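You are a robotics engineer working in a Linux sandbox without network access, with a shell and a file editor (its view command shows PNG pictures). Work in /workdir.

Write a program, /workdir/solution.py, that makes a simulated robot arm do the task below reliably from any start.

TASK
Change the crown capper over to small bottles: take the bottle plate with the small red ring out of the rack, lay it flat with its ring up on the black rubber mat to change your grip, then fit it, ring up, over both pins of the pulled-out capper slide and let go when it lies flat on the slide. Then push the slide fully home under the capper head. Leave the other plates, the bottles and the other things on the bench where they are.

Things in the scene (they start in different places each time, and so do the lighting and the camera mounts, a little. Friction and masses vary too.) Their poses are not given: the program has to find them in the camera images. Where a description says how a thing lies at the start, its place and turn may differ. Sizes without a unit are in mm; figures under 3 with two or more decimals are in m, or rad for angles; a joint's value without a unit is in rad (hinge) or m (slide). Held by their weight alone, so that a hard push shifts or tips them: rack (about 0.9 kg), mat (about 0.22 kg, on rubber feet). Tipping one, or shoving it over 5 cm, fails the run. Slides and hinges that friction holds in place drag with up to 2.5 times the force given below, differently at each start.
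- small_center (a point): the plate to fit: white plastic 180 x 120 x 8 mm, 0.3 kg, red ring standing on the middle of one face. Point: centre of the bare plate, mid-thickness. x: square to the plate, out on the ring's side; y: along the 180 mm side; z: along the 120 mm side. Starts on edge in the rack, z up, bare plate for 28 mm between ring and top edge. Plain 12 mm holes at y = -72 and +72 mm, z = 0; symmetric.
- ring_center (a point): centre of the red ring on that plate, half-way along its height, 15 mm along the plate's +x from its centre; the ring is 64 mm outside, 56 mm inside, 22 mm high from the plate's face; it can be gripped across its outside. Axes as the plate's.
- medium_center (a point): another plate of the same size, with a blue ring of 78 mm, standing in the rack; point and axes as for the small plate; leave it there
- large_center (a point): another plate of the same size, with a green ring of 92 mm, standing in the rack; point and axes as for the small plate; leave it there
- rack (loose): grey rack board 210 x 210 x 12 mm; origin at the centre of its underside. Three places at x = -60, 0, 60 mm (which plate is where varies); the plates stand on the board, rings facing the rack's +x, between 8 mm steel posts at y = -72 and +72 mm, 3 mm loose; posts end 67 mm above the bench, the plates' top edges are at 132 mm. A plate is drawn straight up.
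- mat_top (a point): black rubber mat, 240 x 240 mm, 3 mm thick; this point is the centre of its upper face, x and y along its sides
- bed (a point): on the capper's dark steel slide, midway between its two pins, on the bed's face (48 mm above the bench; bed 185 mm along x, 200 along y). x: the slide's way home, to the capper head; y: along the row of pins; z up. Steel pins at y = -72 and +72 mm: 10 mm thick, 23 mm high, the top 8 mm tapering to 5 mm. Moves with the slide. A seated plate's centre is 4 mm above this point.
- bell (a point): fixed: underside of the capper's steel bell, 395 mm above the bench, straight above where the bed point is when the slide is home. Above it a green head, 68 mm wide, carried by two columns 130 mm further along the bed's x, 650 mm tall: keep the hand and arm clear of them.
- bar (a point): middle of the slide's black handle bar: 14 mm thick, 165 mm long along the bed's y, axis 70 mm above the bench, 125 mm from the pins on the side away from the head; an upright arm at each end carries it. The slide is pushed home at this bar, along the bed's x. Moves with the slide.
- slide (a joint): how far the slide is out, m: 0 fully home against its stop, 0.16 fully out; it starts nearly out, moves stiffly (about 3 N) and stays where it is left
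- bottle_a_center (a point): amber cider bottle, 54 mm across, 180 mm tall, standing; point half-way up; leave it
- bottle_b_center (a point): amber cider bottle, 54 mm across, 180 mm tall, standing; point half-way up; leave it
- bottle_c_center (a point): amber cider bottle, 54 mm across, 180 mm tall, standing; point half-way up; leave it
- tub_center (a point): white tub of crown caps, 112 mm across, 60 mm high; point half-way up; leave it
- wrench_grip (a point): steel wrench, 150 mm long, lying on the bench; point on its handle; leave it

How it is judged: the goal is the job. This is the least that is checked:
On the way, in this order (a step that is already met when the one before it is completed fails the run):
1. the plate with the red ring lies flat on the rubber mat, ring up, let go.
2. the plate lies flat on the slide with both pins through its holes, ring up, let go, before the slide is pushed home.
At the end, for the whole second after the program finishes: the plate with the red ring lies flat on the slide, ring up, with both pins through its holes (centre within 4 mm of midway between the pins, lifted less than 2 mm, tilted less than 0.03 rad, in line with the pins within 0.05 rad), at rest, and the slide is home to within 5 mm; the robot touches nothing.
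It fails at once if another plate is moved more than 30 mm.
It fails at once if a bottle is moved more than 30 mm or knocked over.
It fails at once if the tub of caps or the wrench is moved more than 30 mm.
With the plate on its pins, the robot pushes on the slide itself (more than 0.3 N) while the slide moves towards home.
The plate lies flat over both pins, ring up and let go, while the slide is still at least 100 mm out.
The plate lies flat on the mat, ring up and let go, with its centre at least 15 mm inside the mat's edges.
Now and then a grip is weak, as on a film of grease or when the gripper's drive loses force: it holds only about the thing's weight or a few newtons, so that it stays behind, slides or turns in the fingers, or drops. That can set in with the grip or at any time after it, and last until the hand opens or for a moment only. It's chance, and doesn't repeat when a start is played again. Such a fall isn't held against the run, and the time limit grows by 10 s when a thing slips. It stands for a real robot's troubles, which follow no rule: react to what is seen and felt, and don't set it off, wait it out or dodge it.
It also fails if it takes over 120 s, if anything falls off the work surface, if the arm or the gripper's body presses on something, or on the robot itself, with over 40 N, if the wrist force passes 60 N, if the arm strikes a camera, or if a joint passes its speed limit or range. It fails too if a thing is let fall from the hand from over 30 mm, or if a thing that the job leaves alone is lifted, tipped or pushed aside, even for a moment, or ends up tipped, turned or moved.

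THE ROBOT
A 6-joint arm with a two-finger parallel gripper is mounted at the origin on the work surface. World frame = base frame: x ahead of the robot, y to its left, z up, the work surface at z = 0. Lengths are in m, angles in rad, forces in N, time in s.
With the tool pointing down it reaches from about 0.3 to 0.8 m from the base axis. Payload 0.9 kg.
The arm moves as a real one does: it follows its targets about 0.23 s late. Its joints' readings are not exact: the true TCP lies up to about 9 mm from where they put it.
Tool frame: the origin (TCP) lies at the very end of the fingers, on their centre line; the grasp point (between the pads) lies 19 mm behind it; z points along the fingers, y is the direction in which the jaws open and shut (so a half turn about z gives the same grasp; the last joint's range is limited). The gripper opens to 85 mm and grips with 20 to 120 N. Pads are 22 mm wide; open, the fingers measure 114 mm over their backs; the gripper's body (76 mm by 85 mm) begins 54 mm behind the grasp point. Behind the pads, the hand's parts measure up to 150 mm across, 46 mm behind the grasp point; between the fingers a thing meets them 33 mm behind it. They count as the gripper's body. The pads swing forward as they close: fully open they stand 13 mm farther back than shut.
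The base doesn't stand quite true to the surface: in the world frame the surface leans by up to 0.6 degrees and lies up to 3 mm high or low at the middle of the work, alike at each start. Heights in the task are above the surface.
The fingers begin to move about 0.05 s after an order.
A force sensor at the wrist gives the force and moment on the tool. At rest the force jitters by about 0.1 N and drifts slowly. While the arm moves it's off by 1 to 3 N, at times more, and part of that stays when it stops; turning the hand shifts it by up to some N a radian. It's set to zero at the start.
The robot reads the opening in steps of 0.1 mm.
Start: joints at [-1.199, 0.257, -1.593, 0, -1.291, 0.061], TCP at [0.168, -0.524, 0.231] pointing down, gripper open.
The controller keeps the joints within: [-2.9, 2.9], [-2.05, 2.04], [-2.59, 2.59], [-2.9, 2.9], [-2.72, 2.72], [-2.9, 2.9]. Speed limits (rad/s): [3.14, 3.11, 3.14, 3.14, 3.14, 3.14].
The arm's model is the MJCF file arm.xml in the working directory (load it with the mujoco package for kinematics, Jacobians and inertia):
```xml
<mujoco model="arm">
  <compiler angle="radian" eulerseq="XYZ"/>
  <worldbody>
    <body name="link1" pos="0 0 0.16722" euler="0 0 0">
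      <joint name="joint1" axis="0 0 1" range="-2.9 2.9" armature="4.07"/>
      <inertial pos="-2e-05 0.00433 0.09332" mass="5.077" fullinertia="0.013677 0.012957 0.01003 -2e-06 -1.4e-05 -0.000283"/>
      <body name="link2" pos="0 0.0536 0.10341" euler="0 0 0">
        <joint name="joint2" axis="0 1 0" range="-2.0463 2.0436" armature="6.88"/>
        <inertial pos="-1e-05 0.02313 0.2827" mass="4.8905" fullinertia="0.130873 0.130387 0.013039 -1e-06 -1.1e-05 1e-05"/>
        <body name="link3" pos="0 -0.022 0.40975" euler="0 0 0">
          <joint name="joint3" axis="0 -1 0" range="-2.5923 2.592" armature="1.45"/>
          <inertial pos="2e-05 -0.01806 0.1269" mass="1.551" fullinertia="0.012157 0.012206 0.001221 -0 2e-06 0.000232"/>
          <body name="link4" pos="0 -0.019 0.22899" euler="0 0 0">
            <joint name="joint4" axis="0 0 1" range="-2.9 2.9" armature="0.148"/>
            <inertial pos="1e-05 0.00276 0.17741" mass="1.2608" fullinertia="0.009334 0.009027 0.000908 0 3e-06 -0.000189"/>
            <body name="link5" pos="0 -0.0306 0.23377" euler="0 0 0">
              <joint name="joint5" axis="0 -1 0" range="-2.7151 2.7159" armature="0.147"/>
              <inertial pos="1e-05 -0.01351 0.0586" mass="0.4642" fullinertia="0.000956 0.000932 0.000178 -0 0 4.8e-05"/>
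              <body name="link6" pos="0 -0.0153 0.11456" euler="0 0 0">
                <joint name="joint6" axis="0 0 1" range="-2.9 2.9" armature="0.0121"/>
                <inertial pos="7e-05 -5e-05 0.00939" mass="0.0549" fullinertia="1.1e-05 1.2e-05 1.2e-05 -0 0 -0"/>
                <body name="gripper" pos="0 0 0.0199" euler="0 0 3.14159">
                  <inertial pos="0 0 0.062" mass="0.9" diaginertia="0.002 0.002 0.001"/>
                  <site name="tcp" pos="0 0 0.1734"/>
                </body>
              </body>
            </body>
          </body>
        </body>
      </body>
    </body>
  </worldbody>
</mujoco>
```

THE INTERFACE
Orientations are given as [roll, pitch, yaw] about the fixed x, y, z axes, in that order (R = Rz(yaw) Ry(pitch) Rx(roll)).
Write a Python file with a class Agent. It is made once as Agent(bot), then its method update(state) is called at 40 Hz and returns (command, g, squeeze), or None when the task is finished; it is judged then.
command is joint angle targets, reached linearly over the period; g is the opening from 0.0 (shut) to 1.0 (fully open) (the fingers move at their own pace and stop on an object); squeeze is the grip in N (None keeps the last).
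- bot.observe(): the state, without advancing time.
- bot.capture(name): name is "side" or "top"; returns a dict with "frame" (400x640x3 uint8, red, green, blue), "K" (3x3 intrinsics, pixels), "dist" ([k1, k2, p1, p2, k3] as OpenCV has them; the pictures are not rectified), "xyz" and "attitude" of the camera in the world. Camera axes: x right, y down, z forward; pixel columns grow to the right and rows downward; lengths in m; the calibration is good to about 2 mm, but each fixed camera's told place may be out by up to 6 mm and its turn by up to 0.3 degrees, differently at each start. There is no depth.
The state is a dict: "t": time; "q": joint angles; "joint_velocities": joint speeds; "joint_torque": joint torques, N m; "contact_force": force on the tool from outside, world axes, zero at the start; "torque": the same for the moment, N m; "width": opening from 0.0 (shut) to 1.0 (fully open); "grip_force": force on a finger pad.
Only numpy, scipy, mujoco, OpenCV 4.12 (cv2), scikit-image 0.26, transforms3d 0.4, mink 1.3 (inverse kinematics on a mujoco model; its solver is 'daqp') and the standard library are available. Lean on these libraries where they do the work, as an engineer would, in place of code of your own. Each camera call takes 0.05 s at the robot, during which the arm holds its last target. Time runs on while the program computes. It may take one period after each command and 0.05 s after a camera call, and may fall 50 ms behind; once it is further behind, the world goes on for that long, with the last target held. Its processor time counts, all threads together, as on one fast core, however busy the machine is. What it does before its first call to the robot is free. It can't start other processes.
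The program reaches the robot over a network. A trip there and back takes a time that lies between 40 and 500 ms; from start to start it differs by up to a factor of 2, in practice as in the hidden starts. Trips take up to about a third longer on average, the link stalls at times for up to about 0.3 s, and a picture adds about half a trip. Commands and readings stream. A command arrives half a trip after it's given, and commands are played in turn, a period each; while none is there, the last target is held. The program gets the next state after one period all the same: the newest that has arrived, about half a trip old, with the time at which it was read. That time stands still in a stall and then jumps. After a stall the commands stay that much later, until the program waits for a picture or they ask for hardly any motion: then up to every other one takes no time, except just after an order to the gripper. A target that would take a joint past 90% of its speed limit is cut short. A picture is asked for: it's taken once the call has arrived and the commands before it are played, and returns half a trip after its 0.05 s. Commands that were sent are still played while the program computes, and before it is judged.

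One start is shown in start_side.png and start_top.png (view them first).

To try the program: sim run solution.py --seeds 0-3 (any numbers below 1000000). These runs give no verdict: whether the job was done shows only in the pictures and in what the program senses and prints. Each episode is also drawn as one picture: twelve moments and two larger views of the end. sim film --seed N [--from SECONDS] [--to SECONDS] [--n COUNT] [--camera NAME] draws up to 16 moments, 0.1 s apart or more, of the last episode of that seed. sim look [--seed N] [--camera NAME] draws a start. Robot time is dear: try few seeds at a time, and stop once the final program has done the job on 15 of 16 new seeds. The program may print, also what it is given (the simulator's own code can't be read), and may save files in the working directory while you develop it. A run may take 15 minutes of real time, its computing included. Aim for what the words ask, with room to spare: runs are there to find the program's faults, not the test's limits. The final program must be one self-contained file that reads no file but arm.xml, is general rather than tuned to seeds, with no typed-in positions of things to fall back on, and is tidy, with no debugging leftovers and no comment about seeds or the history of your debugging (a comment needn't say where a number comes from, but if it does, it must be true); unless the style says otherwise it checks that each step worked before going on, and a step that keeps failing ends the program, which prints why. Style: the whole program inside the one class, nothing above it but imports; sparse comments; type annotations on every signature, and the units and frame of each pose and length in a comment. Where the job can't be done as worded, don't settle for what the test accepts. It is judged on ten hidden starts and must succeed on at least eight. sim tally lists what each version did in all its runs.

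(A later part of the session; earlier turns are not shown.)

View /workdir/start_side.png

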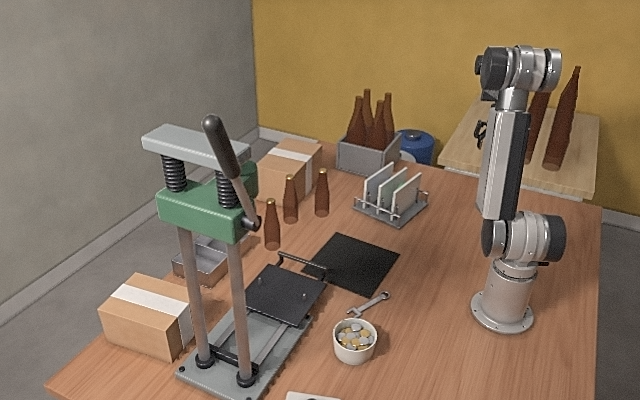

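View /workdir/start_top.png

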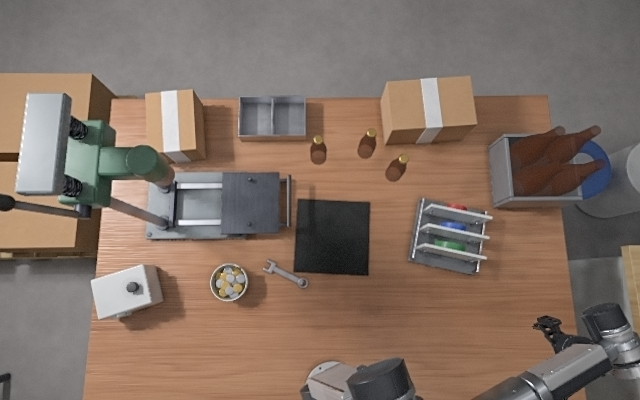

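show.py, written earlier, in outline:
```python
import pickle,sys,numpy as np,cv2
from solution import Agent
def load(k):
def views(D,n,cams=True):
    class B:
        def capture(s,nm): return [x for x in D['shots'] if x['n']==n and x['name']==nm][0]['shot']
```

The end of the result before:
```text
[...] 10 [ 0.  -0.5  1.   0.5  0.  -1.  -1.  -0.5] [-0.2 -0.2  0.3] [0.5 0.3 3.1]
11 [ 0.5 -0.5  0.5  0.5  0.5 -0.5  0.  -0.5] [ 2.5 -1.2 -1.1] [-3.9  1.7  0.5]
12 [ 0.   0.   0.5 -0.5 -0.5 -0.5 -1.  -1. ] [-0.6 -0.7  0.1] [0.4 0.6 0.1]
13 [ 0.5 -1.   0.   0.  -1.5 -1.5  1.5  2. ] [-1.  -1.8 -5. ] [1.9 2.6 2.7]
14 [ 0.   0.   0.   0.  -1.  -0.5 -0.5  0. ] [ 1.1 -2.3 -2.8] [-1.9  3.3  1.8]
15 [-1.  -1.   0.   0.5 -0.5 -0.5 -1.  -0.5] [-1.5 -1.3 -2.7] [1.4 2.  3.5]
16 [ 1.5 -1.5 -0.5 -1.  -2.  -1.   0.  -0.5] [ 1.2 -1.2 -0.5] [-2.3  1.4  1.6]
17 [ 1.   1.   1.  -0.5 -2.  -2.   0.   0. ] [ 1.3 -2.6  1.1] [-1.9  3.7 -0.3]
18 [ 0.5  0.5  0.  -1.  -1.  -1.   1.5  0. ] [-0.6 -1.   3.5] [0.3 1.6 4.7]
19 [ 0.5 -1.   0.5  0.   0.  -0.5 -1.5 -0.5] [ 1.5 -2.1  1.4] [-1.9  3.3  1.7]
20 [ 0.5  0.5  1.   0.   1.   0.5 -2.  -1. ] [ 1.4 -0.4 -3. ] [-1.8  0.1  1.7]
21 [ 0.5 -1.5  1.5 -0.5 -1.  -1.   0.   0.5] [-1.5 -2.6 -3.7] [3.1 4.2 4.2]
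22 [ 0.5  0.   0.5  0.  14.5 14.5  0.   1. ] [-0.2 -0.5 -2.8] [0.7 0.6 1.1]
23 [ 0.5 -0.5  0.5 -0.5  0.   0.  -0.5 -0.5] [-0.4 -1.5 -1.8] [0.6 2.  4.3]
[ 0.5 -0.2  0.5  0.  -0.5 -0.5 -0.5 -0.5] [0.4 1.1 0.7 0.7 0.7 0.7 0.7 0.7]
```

```bash
cd /workdir; cat solution.py tail.py > dev.py; sim run dev.py --seeds 10-17 | grep -v "probe False" | cut -c1-150
```

```text
seed 10: ran (58.29 s, 0.71 s of it while the program computed)
  peaks (forces smoothed over 0.04 s; joint_speed as a share of its limit): {'wrist_N': 29.48, 'joint_speed': 0.51}
  printed:
    0.8 draw_from_rack
    9.0   locate d [-0.9 -0.  -1. ] [2.9 2.1 0.3] sup 0.86 w 6.6 f 68
    9.7 lay_on_mat
    14.1   locate d [-1.2  0.4  0.9] [ 3.1  2.5 -2.8] sup 0.96 w 6.6 f 69
    16.7   probe True left 6.6 peak [-4.3 -2.1  8.6] end [-4.3 -2.2  8.5]
    21.7   locate d [ 0.  -0.9  2. ] [ 8.9  0.  -0.1] sup 0.97 w 21.9 f 0
    21.7 lift_by_ring
    29.0 fit_on_pins
    32.3   locate d [-0.6  0.4 -1.9] [ 3.5 -2.2 -6.1] sup 0.96 w 62.0 f 77
    39.9   probe True left 7.0 peak [-2.6 -1.5 14. ] end [-2.5 -1.6 13.8]
    42.8   locate d [ 0.  -0.6  0.5] [-2.1 -0.3 -0.2] sup 0.95 w 85.0 f 0
    42.8 push_home
    54.0   probe True left 20.2 peak [ -9.5 -21.1  14.1] end [ -8.2 -19.2  12. ]
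    56.8   locate d [ 0.3 -0.4  2.4] [ 0.3 -3.5 -1.1] sup 0.86 w 0.0 f 0
    Done at 56.8 s: plate fitted, slide home
    id 33392
seed 11: ran (53.78 s, 0.62 s of it while the program computed)
  peaks (forces smoothed over 0.04 s; joint_speed as a share of its limit): {'wrist_N': 23.18, 'joint_speed': 0.56}
  printed:
    0.8 draw_from_rack
    8.2   locate d [-0.5 -0.  -0.3] [ 1.1 -0.4 -0.6] sup 0.94 w 6.6 f 68
    8.8 lay_on_mat
    12.8   locate d [-0.9  1.1  1.8] [ 6.  -1.9  2.8] sup 1.00 w 6.6 f 69
    15.1   probe True left 7.0 peak [-4.  -1.6  8.5] end [-4.1 -1.6  8.3]
    19.8   locate d [ 0.1 -0.8  2.4] [-3.8  0.   0.1] sup 1.00 w 21.9 f 0
    19.8 lift_by_ring
    26.5 fit_on_pins
    29.6   locate d [-1.4  1.3 -0.6] [-2.7 -1.8  0.9] sup 0.98 w 61.7 f 76
    36.7   probe True left 7.8 peak [-1.9 -1.2 10. ] end [-1.8 -0.7  9.8]
    39.4   locate d [ 0.1 -2.4  0.8] [ 2.2 -0.1 -0.3] sup 0.98 w 85.0 f 0
    39.4 push_home
    49.7   probe True left 23.7 peak [ -2.1 -16.1   9.2] end [ -1.8 -12.1   7.2]
    52.3   locate d [ 0.9 -0.3  4.6] [-2.2 -1.9 -0.7] sup 0.80 w 0.0 f 0
    Done at 52.3 s: plate fitted, slide home
    id 34954
seed 12: ran (68.83 s, 0.57 s of it while the program computed)
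  peaks (forces smoothed over 0.04 s; joint_speed as a share of its limit): {'wrist_N': 28.64, 'joint_speed': 0.51}
  printed:
    0.8 draw_from_rack
    9.1   yield [-6.7  0.4  9.3] -> [-3.9  5.9 21. ] moved [-2.5 -0.8  0. ] w 6.6
    10.8   locate d [ 3.2  0.  -3.7] [-0.   1.5  3.8] sup 1.00 w 6.6 f 68
    11.5 lay_on_mat
    16.1   locate d [ 2.5 -2.8 -3.9] [ 11.5   6.2 -30.1] sup 0.99 w 6.6 f 69
    18.6   probe True left 6.5 peak [-5.3 -3.1  8.9] end [-5.2 -2.9  8.8]
    23.9   locate d [0.1 1.2 1.3] [-8.5 -0.   0.1] sup 0.92 w 21.9 f 0
    23.9 lift_by_ring
    The grip on the ring failed
    32.5   locate d [ 0.1  1.4 -0.5] [4.8 0.  0. ] sup 0.84 w 85.0 f 0
    32.5 lift_by_ring
    37.8 fit_on_pins
    41.3   locate d [-0.3 -2.8 -0.7] [ -7.   -1.1 -13. ] sup 1.00 w 62.0 f 77
    48.0   yield [ 4.4 -4.8  1.4] -> [1.5 2.1 0.1] moved [ 2.3 -2.2  0. ] w 62.0
    50.8   probe True left 7.5 peak [-4.4  4.4 12.3] end [-3.3  5.   6.2]
    54.0   locate d [ 0.1 -1.9  2.4] [-2.3 -0.2 -0.2] sup 1.00 w 85.0 f 0
    54.0 push_home
    64.3   probe True left 27.2 peak [ -7.7 -19.   13.9] end [ -6.8 -16.2  10.8]
    67.2   locate d [ 1.3 -0.7 -1.2] [-3.  -2.7 -1.9] sup 0.83 w 0.0 f 0
    Done at 67.2 s: plate fitted, slide home
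    id 60535
seed 13: ran (56.53 s, 0.68 s of it while the program computed)
  peaks (forces smoothed over 0.04 s; joint_speed as a share of its limit): {'wrist_N': 25.39, 'joint_speed': 0.5}
  printed:
    0.6 draw_from_rack
    8.6   yield [-6.   1.7  8.9] -> [-1.9  2.5 18.4] moved [-2.5 -0.3  0. ] w 6.6
    10.0   locate d [ 2.7  0.1 -2.9] [ 1.2  2.5 -0.9] sup 0.80 w 6.3 f 74
    10.6 lay_on_mat
    14.9   locate d [ 0.5 -0.2 -6.1] [-2.3  7.   4.6] sup 0.98 w 6.3 f 74
    17.6   probe True left 5.6 peak [-4.3 -2.2  8. ] end [-4.2 -2.2  7.6]
    22.6   locate d [0.1 0.1 0.8] [-0.  0.  0.] sup 0.97 w 21.9 f 0
    22.6 lift_by_ring
    29.6 fit_on_pins
    32.5   locate d [ 0.  -2.6  1.1] [-0.6  0.2  0.2] sup 0.94 w 62.0 f 77
    39.7   probe True left 7.5 peak [-1.1 -3.6 13.1] end [-1.  -3.4 13. ]
    42.4   locate d [ 0.1 -1.4  1.1] [-1.5 -0.1 -0.3] sup 1.00 w 85.0 f 0
    42.4 push_home
    52.3   probe True left 27.3 peak [ -9.  -18.2  13. ] end [ -7.8 -15.4  12.2]
    55.0   locate d [1.  0.  2.2] [-2.8 -3.  -1.1] sup 0.84 w 0.0 f 0
    Done at 55.0 s: plate fitted, slide home
    id 8055
seed 14: ran (57.93 s, 0.67 s of it while the program computed)
  peaks (forces smoothed over 0.04 s; joint_speed as a share of its limit): {'wrist_N': 22.2, 'joint_speed': 0.52}
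  printed:
    0.7 draw_from_rack
    8.8   yield [-5.2  1.2 10.3] -> [-2.1 -0.7 17.1] moved [-2.3 -0.   0. ] w 6.6
    10.2   locate d [1.7 0.2 0.4] [-0.9  0.1 -0.6] sup 0.55 w 6.6 f 68
    10.8 lay_on_mat
    14.8   locate d [-0.3 -0.6 -2.7] [ 2.1 10.1  2. ] sup 1.00 w 6.6 f 69
    17.6   probe True left 6.0 peak [-6.3 -1.8  9.5] end [-6.1 -2.   9.5]
    22.5   locate d [ 0.1 -0.2  2.9] [ 4.3 -0.   0.3] sup 1.00 w 21.9 f 0
    22.5 lift_by_ring
    29.4 fit_on_pins
    32.9   locate d [-0.8 -1.8 -0.6] [-4.2 -4.8 -6. ] sup 0.92 w 62.0 f 77
    40.4   probe True left 7.1 peak [ 2.7 -4.  11. ] end [ 2.6 -3.8 10.9]
    43.1   locate d [ 0.1 -0.   0.3] [ 3.1 -0.2 -0.2] sup 0.94 w 85.0 f 0
    43.1 push_home
    53.8   probe True left 20.5 peak [ -6.  -17.1  11.2] end [ -5.2 -13.6  10.3]
    56.4   locate d [0.3 1.  0.9] [-2.7 -3.4  0.2] sup 0.73 w 0.0 f 0
    Done at 56.4 s: plate fitted, slide home
    id 76371
seed 15: ran (59.97 s, 0.61 s of it while the program computed)
  peaks (forces smoothed over 0.04 s; joint_speed as a share of its limit): {'wrist_N': 26.65, 'joint_speed': 0.5}
  printed:
    0.7 draw_from_rack
    8.7   locate d [ 0.6  0.1 -0.8] [0.7 1.9 0.1] sup 0.71 w 6.6 f 68
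    9.2 lay_on_mat
    13.9   locate d [-0.4  0.4 -1.8] [6.1 7.6 2.9] sup 1.00 w 6.6 f 69
    16.6   probe True left 5.7 peak [-5.5 -2.3  9.3] end [-5.8 -2.   8.9]
    21.6   locate d [ 0.  -0.3  2.4] [ 1.7 -0.   0.3] sup 1.00 w 21.9 f 0
    21.6 lift_by_ring
    28.8 fit_on_pins
    32.1   locate d [-1.1 -0.3 -1.6] [-1.5 -4.1 -6.6] sup 0.84 w 62.0 f 77
    38.8   yield [ 2.3 -2.9  0.8] -> [-0.5  1.   0.2] moved [ 1.5 -1.9  0. ] w 62.0
    41.8   probe True left 6.7 peak [-8.2  4.4 13.3] end [-8.2  4.4 13.2]
    44.7   locate d [ 0.1 -3.3  2.1] [-1.4 -0.1 -0.2] sup 0.87 w 85.0 f 0
    44.7 push_home
    55.7   probe True left 21.2 peak [ -6.8 -16.8  10.6] end [ -6.  -14.6   8.8]
    58.4   locate d [ 0.6 -0.9  1.8] [-2.4 -3.   1.3] sup 0.75 w 0.0 f 0
    Done at 58.4 s: plate fitted, slide home
    id 39317
seed 16: ran (61.77 s, 0.68 s of it while the program computed)
  peaks (forces smoothed over 0.04 s; joint_speed as a share of its limit): {'wrist_N': 28.21, 'joint_speed': 0.59}
  printed:
    1.0 draw_from_rack
    9.5   locate d [ 1.3  0.2 -0.7] [ 3.   3.  -3.4] sup 0.58 w 6.6 f 68
    10.2 lay_on_mat
    14.8   locate d [-1.3  1.3  1.5] [0.2 1.5 6.3] sup 0.99 w 6.6 f 69
    17.4   probe True left 7.5 peak [-5.3 -2.2 10.6] end [-5.1 -2.  10.5]
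    22.8   locate d [ 0.1 -2.1  1.8] [-13.1   0.    0.2] sup 0.95 w 21.9 f 0
    22.8 lift_by_ring
    29.9 fit_on_pins
    33.3   locate d [-0.5 -1.8  2.2] [-6.9 -3.3 -2.3] sup 1.00 w 62.0 f 77
    41.2   probe True left 6.9 peak [ 2.4 -6.7 13.5] end [ 2.5 -6.6 13.4]
    44.3   locate d [ 0.1 -0.7  1.1] [-0.2 -0.1 -0.2] sup 0.98 w 85.0 f 0
    44.3 push_home
    57.1   probe True left 12.8 peak [ -5.  -18.5   9.1] end [ -4.8 -12.    6.3]
    60.1   locate d [ 1.  -0.2  8.3] [-0.6 -2.6 -1.6] sup 0.96 w 0.0 f 0
    Done at 60.1 s: plate fitted, slide home
    id 74108
seed 17: stopped at 30.59 s: the force at the wrist passed 60 N (30.59 s, 0.64 s of it while the program computed)
  peaks (forces smoothed over 0.04 s; joint_speed as a share of its limit): {'wrist_N': 60.22, 'joint_speed': 0.54}
  printed:
    0.8 draw_from_rack
    9.1   locate d [-2.5 -0.1 -2.3] [0.7 0.1 0.4] sup 0.80 w 6.6 f 68
    9.8 lay_on_mat
    14.2   locate d [-0.9  1.7  2.2] [1.  0.5 2.4] sup 0.98 w 6.6 f 69
    16.9   probe True left 6.4 peak [-5.2 -1.8  9.2] end [-4.7 -1.8  8.9]
    22.0   locate d [ 0.1 -0.5  0.9] [-2.2  0.   0.1] sup 0.98 w 21.9 f 0
    22.0 lift_by_ring
seed 10 drawn, picture: /workdir/pics/film_49_10.png
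seed 11 drawn, picture: /workdir/pics/film_49_11.png
seed 12 drawn, picture: /workdir/pics/film_49_12.png
seed 13 drawn, picture: /workdir/pics/film_49_13.png
seed 14 drawn, picture: /workdir/pics/film_49_14.png
seed 15 drawn, picture: /workdir/pics/film_49_15.png
seed 16 drawn, picture: /workdir/pics/film_49_16.png
seed 17 drawn, picture: /workdir/pics/film_49_17.png
8 run
```

```bash
cd /workdir; sim film --seed 17 --from 26 --to 30.6 --n 12 --camera side; python show.py 60535 log 28 32 4;  echo; python show.py 60535 log 5.5 11.5 6
```

```text
picture: /workdir/pics/part_0_17.png
28.02 [553.1  46.7  10.5] [553.5  46.8  24.5] [0.4 1.5 0.3] [-12.9  12.8   2.2] [85. 85.] 0.0
28.14 [553.1  46.7  10.5] [554.2  46.9  21.8] [0.2 2.  0.4] [-14.5  10.8   0.9] [85. 85.] 0.0
28.24 [553.1  46.7  10.5] [554.6  46.9  19.8] [0.1 1.6 0.4] [-16.1  11.1  -0.1] [85. 85.] 0.0
28.34 [553.1  46.7  10.5] [554.5  46.9  17.3] [0.5 1.4 0.9] [-13.3  12.1   2. ] [85. 85.] 0.0
28.43 [553.1  46.7  10.5] [553.9  46.8  14.8] [0.4 1.8 0.7] [-15.   11.4   1.4] [85. 85.] 0.0
28.54 [553.1  46.7  10.5] [553.4  46.8  12.5] [0.  1.2 0.5] [-15.2  13.1   1.3] [85. 85.] 0.0
28.65 [553.1  46.7  10.5] [553.3  46.8  11.5] [0.7 1.9 0.3] [-14.9  13.3   2.8] [85. 85.] 0.0
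28.74 [553.1  46.7  10.5] [553.2  46.8  11.1] [0.6 1.7 0.3] [-14.   12.7   2.5] [85. 85.] 0.0
28.84 [553.1  46.7  10.5] [553.2  46.8  10.9] [0.5 1.4 0.5] [-14.2  12.7   2.5] [85. 80.] 0.0
28.95 [553.1  46.7  10.5] [553.2  46.8  10.7] [0.5 1.8 0.3] [-14.6  12.5   2.4] [85.  73.3] 0.0
29.03 [553.1  46.7  10.5] [553.1  46.7  10.7] [0.4 1.6 0.6] [-14.7  13.2   2.4] [85.  66.7] 0.0
29.08 [553.1  46.7  10.5] [553.1  46.7  10.6] [0.4 2.  0.4] [-15.3  12.4   2.4] [85. 60.] 0.0
29.08 [553.1  46.7  10.5] [553.1  46.7  10.6] [0.4 2.  0.4] [-15.3  12.4   2.4] [85.  53.3] 0.0
29.35 [553.1  46.7  10.5] [553.1  46.7  10.6] [0.6 1.7 0.5] [-16.   12.3   2. ] [75.1 50. ] 0.0
29.36 [553.1  46.7  10.5] [553.1  46.7  10.6] [0.6 1.9 0.5] [-15.3  12.5   1.9] [75.1 50. ] 0.0
29.46 [553.1  46.7  10.5] [553.1  46.7  10.5] [0.4 1.9 0.5] [-15.9  12.7   2.1] [75.1 50. ] 0.0
29.59 [553.1  46.7  10.5] [553.1  46.7  10.5] [0.4 2.1 0.4] [-15.8  12.5   2.2] [72.1 85. ] 0.0
29.73 [553.1  46.7  10.5] [554.1  46.2  10.9] [-5.9 -0.5 23.7] [-25.4  42.1   6.5] [64.1 85. ] 22.2
29.83 [553.1  46.7  10.5] [554.1  46.2  10.9] [-5.7 -1.  22.8] [-33.6  41.    4.6] [64.1 85. ] 22.1
29.93 [553.1  46.7  14.4] [554.1  46.2  10.9] [-5.8 -1.2 22.7] [-33.6  41.3   5.1] [64.1 85. ] 22.1
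30.02 [553.1  46.7  28.7] [554.1  46.2  10.9] [-5.7 -0.9 22.7] [-33.3  41.    5. ] [64.1 85. ] 22.1
30.12 [553.1  46.7  48. ] [554.1  46.2  10.9] [-5.8 -0.9 22.8] [-33.4  41.5   4.9] [64.1 85. ] 22.1
30.26 [553.1  46.7  66.6] [553.7  46.2  10.5] [0.2 1.9 0.1] [-12.4  10.4   0.7] [75.4 85. ] 0.0
30.33 [553.1  46.7  78.7] [553.6  46.2  10.5] [-0.   1.8 -0.1] [-12.8  12.7   0.9] [84.4 85. ] 0.0
30.43 [553.1  46.7  80.5] [553.6  46.2  10.5] [-0.1  1.6 -0.1] [-13.1  11.3   0.7] [85. 85.] 0.0
30.52 [553.1  46.7  80.5] [553.6  46.2  10.5] [-0.1  1.8 -0. ] [-13.1  10.8   0.1] [85. 85.] 0.0
30.65 [553.1  46.7  80.5] [551.9  46.3  10.8] [-0.1  1.5 -0.6] [-15.1  11.8   1. ] [85. 85.] 0.0
30.76 [553.1  46.7  80.5] [549.6  46.5  18.6] [ 0.3  1.7 -0.8] [-12.3  11.9   0.4] [85. 85.] 0.0
30.81 [553.1  46.7  80.5] [549.4  46.3  25.4] [-0.2  3.2 -1.7] [-13.1  13.9   2. ] [85. 85.] 0.0
30.89 [553.1  46.7  80.5] [551.1  46.2  39.8] [ 0.9  1.9 -1.2] [-12.4   8.8  -0.5] [85. 85.] 0.0
31.04 [553.1  46.7  80.5] [552.7  46.1  62.7] [0.4 0.4 1.7] [-12.   12.    1.7] [85. 85.] 0.0
31.15 [553.1  46.7  80.5] [553.2  45.9  72.2] [0.2 2.  0.8] [-12.   10.1   0.4] [85. 85.] 0.0
31.24 [553.1  46.7  80.5] [553.   45.8  75.9] [0.6 1.8 0.5] [-12.9  10.9   0.2] [85. 85.] 0.0
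31.36 [553.1  46.7  80.5] [552.8  46.1  78. ] [0.2 1.5 0.7] [-12.7  11.8   0.6] [85. 85.] 0.0
31.42 [553.1  46.7  80.5] [552.8  46.3  78.6] [0.2 1.6 0.5] [-13.8  11.6   1.5] [85. 85.] 0.0
31.55 [553.1  46.7  80.5] [552.8  46.6  79.6] [-0.4  1.7 -0. ] [-11.4  10.2  -0.7] [85. 85.] 0.0

5.52 [ 465.5 -308.1  109.3] [ 465.5 -307.9  110.5] [-0.5  0.   0.1] [ 1.  -3.6  0.2] [32. 32.] 0.0
5.67 [ 465.5 -308.1  109.3] [ 465.6 -307.9  109.8] [-0.4  0.  -0.4] [ 0.6 -2.1  0.4] [32. 32.] 0.0
5.82 [ 465.5 -308.1  109.3] [ 465.6 -307.9  109.5] [-0.6  0.1 -0.1] [ 1.  -3.3  0.1] [32.  23.7] 0.0
5.96 [ 465.5 -308.1  109.3] [ 465.6 -307.9  109.4] [-0.6  0.2 -0.1] [ 0.5 -2.5  0.1] [32.  15.4] 0.0
6.12 [ 465.5 -308.1  109.3] [ 465.6 -307.9  109.3] [-0.1  0.2 -0. ] [-0.1 -2.5  0.6] [30.3 14. ] 0.0
6.27 [ 465.5 -308.1  109.3] [ 465.6 -307.9  109.3] [-0.3  0.2  0.1] [-0.1 -2.3  0.3] [22.7 14. ] 0.0
6.42 [ 465.5 -308.1  109.3] [ 465.6 -307.9  109.3] [-0.2  0.1  0.1] [ 1.  -1.1  0.8] [14.3 14. ] 0.0
6.55 [ 465.5 -308.1  109.3] [ 465.6 -307.9  109.3] [-0.2  0.1  0.1] [ 0.7 -1.6 -0.1] [14. 14.] 0.0
6.63 [ 465.5 -308.1  109.3] [ 465.6 -307.9  109.3] [-0.1  0.1  0.1] [ 0.9 -1.1  0.1] [14.   9.8] 0.1
6.84 [ 465.5 -308.1  109.3] [ 465.6 -307.9  109.3] [-0.1 -0.   0.2] [ 1.5 -2.2  0.1] [14.   1.4] 0.0
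7.03 [ 465.5 -308.1  109.3] [ 465.6 -307.9  109.3] [-0.2  0.2  0.4] [ 0.5 -1.2  0.6] [14.  0.] 0.0
7.15 [ 465.5 -308.1  109.3] [ 465.4 -308.   109.3] [-6.2 -0.2  5.2] [-15.7 140.8  -7.6] [7.9 0. ] 22.0
7.33 [ 465.5 -308.1  109.3] [ 464.8 -308.5  109.4] [-6.9  0.5  9.5] [ -4.1 158.1 -16.7] [6.6 0. ] 69.5
7.47 [ 464.  -308.5  109.3] [ 464.8 -308.5  109.4] [-6.7  0.3  9.5] [ -4.6 158.1 -16.7] [6.6 0. ] 69.5
7.61 [ 464.  -308.5  109.3] [ 464.8 -308.5  109.4] [-6.9  0.4  9.4] [ -4.8 158.3 -16.1] [6.6 0. ] 69.5
7.78 [ 464.  -308.5  109.3] [ 464.8 -308.5  109.4] [-6.7  0.6  9.6] [ -3.6 157.7 -16.2] [6.6 0. ] 69.5
7.93 [ 464.  -308.5  109.3] [ 464.6 -308.6  109.4] [-6.1  3.9 16. ] [ 60.3 142.1 -17.4] [6.6 0. ] 70.3
8.07 [ 464.  -308.5  109.3] [ 464.5 -308.6  109.4] [-6.1  4.7 18.4] [ 78.2 138.3 -17.6] [6.6 0. ] 70.7
8.22 [ 463.  -308.8  109.3] [ 464.5 -308.6  109.4] [-6.   5.2 19.2] [ 83.6 138.5 -18.7] [6.6 0. ] 70.8
8.36 [ 463.  -308.8  109.3] [ 464.5 -308.6  109.4] [-6.1  5.1 19.6] [ 85.9 137.6 -19. ] [6.6 0. ] 70.8
8.52 [ 463.  -308.8  109.3] [ 464.5 -308.6  109.4] [-5.8  5.2 19.6] [ 86.8 137.6 -18.7] [6.6 0. ] 70.8
8.61 [ 463.  -308.8  109.3] [ 464.5 -308.6  109.4] [-5.9  5.4 20.4] [ 90.1 136.3 -18.9] [6.6 0. ] 71.0
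8.82 [ 463.  -308.8  109.3] [ 464.2 -308.8  109.3] [-4.8  6.5 22.3] [109.1 101.2 -18.6] [6.6 0. ] 71.1
8.97 [ 463.  -308.8  109.3] [ 464.  -308.8  109.3] [-4.2  6.  21.3] [102.9  78.7 -18.1] [6.6 0. ] 70.9
9.12 [ 463.  -308.8  110.9] [ 464.  -308.8  109.3] [-3.9  5.7 21.4] [102.1  72.7 -18.8] [6.6 0. ] 70.9
9.28 [ 463.  -308.8  126. ] [ 464.  -308.8  109.3] [-3.7  5.8 21.2] [101.1  70.7 -18.9] [6.6 0. ] 70.9
9.42 [ 463.  -308.8  134.3] [ 464.  -308.8  109.3] [-3.8  5.8 21.2] [101.2  70.  -18.9] [6.6 0. ] 70.9
9.57 [ 463.  -308.8  134.3] [ 463.9 -308.8  109.4] [-2.8  3.6 13.8] [ 63.5  50.6 -15. ] [6.6 0. ] 69.8
9.70 [ 463.  -308.8  134.3] [ 462.9 -308.7  110.3] [ 0.4 -0.5 -3.9] [-2.  -8.3  0.1] [6.6 0. ] 68.1
9.82 [ 463.  -308.8  134.3] [ 461.  -307.2  117.1] [ 0.9  1.  -4. ] [ 17.1 -42.1 -10.6] [6.6 0. ] 68.1
10.00 [ 463.  -308.8  134.3] [ 462.1 -308.5  129.3] [-0.4  0.2 -2.2] [-0.4 -2.7  1.2] [6.6 0. ] 68.2
10.18 [ 463.  -308.8  134.3] [ 462.4 -308.9  132.6] [-0.3  0.1 -3.2] [ 1.  -0.5  0.8] [6.6 0. ] 68.2
10.83 [ 463.  -308.8  136.1] [ 462.9 -308.9  134.2] [-0.3  0.1 -3. ] [ 2.  -2.2 -0.4] [6.6 0. ] 68.2
10.96 [ 463.  -308.8  158.6] [ 463.  -308.9  134.3] [-0.8  0.  -2.9] [ 2.7 -2.8 -0.5] [6.6 0. ] 68.2
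11.12 [ 463.  -308.8  195. ] [ 463.  -308.9  134.3] [-0.4 -0.1 -3. ] [ 2.8 -2.6 -0.7] [6.6 0. ] 68.2
11.29 [ 463.  -308.8  230.1] [ 462.7 -308.7  135.8] [-0.8  0.3 -4.4] [ 3.4 -4.4 -0.6] [6.6 0. ] 68.2
11.43 [ 463.  -308.8  248.8] [ 462.6 -308.7  147.6] [-0.8  0.1 -3.1] [ 2.2 -2.7 -0.4] [6.6 0. ] 68.1
```

View /workdir/pics/part_0_17.png

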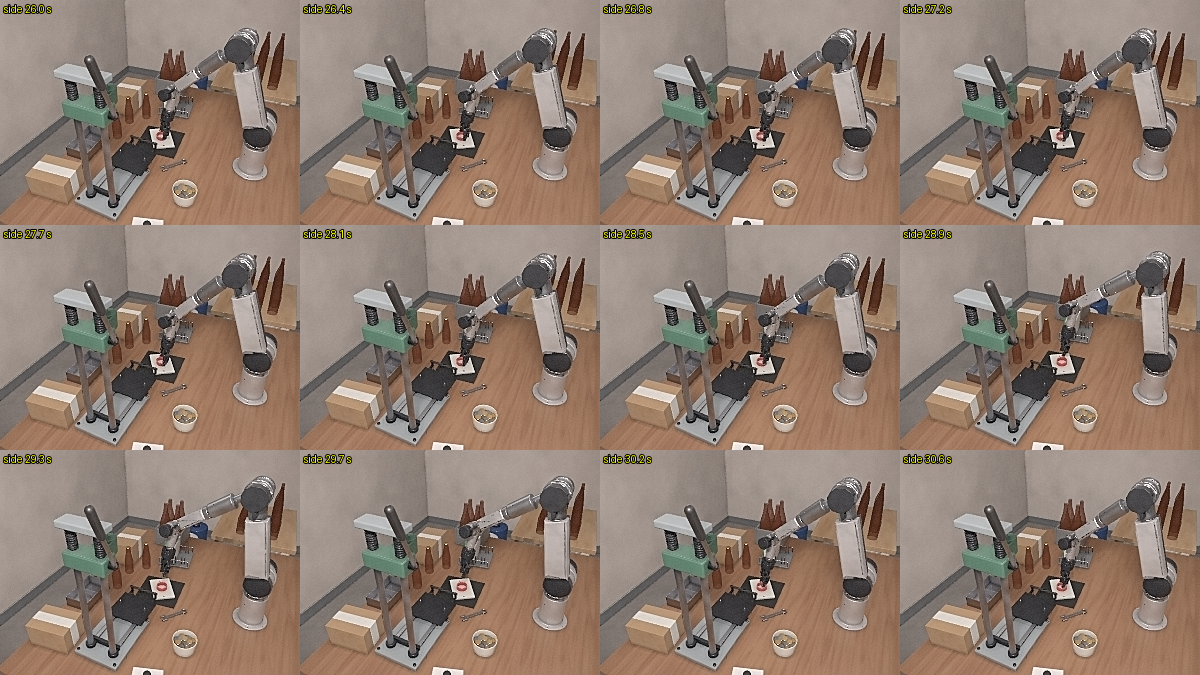

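```bash
cd /workdir; cat > t6.py <<'E'
from show import *
np.set_printoptions(precision=2)
RES={}
for k in '35867 32263 84288 33392 34954 60535 8055 76371 39317 74108'.split():
    D=load(k); out=[]
    for n,g,r in D['fits']:
        if r is None: continue
        a,vs=views(D,n); ph=[x for x in D['shots'] if x['n']==n][0]['ph']
        if len(vs)<2: continue
        key='mat' if r[2,3]<.01 else 'home' if ph=='push_home' else None
        if key:
            r=r.copy(); r[2,3]=(a.mat[2,3] if key=='mat' else a.bed[2,3])+.004
            (P,),_=a.fit(vs[:1],[a.PLATE],[r],[(1e-5,.01,.01,.05,1e-3,1e-3)],(1.5,1.2))
        elif a.is_seated(r): key='seat'; P=a.seat()
        else: continue
        for v in vs:
            p,at,nr,w=a.edges(v,a.PLATE,P,1.5); e=np.sum((at-a.project(v,a.apply(P,p)))*nr,1)
            for nm,m in (('+y',p[:,1]>.0899),('-y',p[:,1]<-.0899),('+z',p[:,2]>.0599),('-z',p[:,2]<-.0599)):
                m=m&(w>.5)
                if m.sum()>2: RES.setdefault((key,v['name'],nm,'lower' if p[m,0].mean()<0 else 'upper'),[]).append(np.median(e[m]))
    # displacement of rack and mat
    a,v0=views(D,1); a,v1=views(D,D['shots'][-1]['n']); _,slot=a.find_rack(v0[0]); sh=dict(a.RACK,mids=[m for i,m in enumerate(a.RACK['mids']) if i!=slot]); o=[]
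    for s_,T in ((sh,a.rack),(a.MAT,a.mat)):
        p=[a.fit(v,[s_],[T],[(.01,.01,1e-4,1e-4,1e-4,.05)],(3,2,1.2))[0][0] for v in (v0,v1)]; d=np.linalg.inv(p[0])@p[1]; o+=[d[0,3],d[1,3],d[1,0]]
    print(k,np.array(o)*1e3)
for k in sorted(RES): print(k,len(RES[k]),np.mean(RES[k]).round(2),np.std(RES[k]).round(2))
E
python t6.py; python show.py 39317 pic 3 5
```

View /workdir/d/z.png

```text
35867 [ 0.03 -0.03 -0.13 -0.04 -0.05 -0.24]
32263 [-0.09 -0.02  1.45  0.07 -0.03  0.38]
84288 [-0.22 -0.26 -1.69 -3.44 -2.24 -0.62]
33392 [-0.8  -0.32 -3.4   0.3   0.05  0.81]
34954 [-0.21  0.66  2.62 -0.07 -0.15 -0.07]
60535 [ 0.04  0.56  0.79 -0.92  3.76  0.88]
8055 [ 0.01  0.09  1.21  0.37 -0.36  1.25]
76371 [-0.01 -0.19  0.21  0.86  0.26  0.1 ]
39317 [ 0.14 -0.04  1.49 -0.04  1.13  2.17]
74108 [-0.12  0.14  0.58  0.02 -0.04  0.29]
('home', 'side', '+y', 'lower') 10 -1.1 0.45
('home', 'side', '+z', 'upper') 10 0.26 0.17
('home', 'side', '-y', 'upper') 10 0.34 0.19
('home', 'side', '-z', 'lower') 10 -0.75 0.22
('home', 'top', '+y', 'lower') 10 0.14 0.06
('home', 'top', '+z', 'lower') 10 -0.38 0.15
('home', 'top', '-y', 'upper') 10 0.15 0.08
('home', 'top', '-z', 'upper') 10 -0.34 0.11
('mat', 'side', '+y', 'lower') 11 -0.14 0.23
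('mat', 'side', '+z', 'upper') 11 0.36 0.18
('mat', 'side', '-y', 'upper') 11 0.17 0.1
('mat', 'side', '-z', 'lower') 8 -0.05 0.32
('mat', 'side', '-z', 'upper') 3 0.16 0.09
('mat', 'top', '+y', 'lower') 11 0.23 0.09
('mat', 'top', '+z', 'lower') 10 0.17 0.06
('mat', 'top', '-y', 'upper') 10 0.25 0.08
('mat', 'top', '-z', 'upper') 11 0.17 0.09
('seat', 'side', '+y', 'lower') 10 -0.78 0.43
('seat', 'side', '+z', 'upper') 10 0.33 0.19
('seat', 'side', '-y', 'upper') 10 0.11 0.19
('seat', 'side', '-z', 'lower') 10 -0.6 0.19
('seat', 'top', '+z', 'lower') 10 0.15 0.17
```

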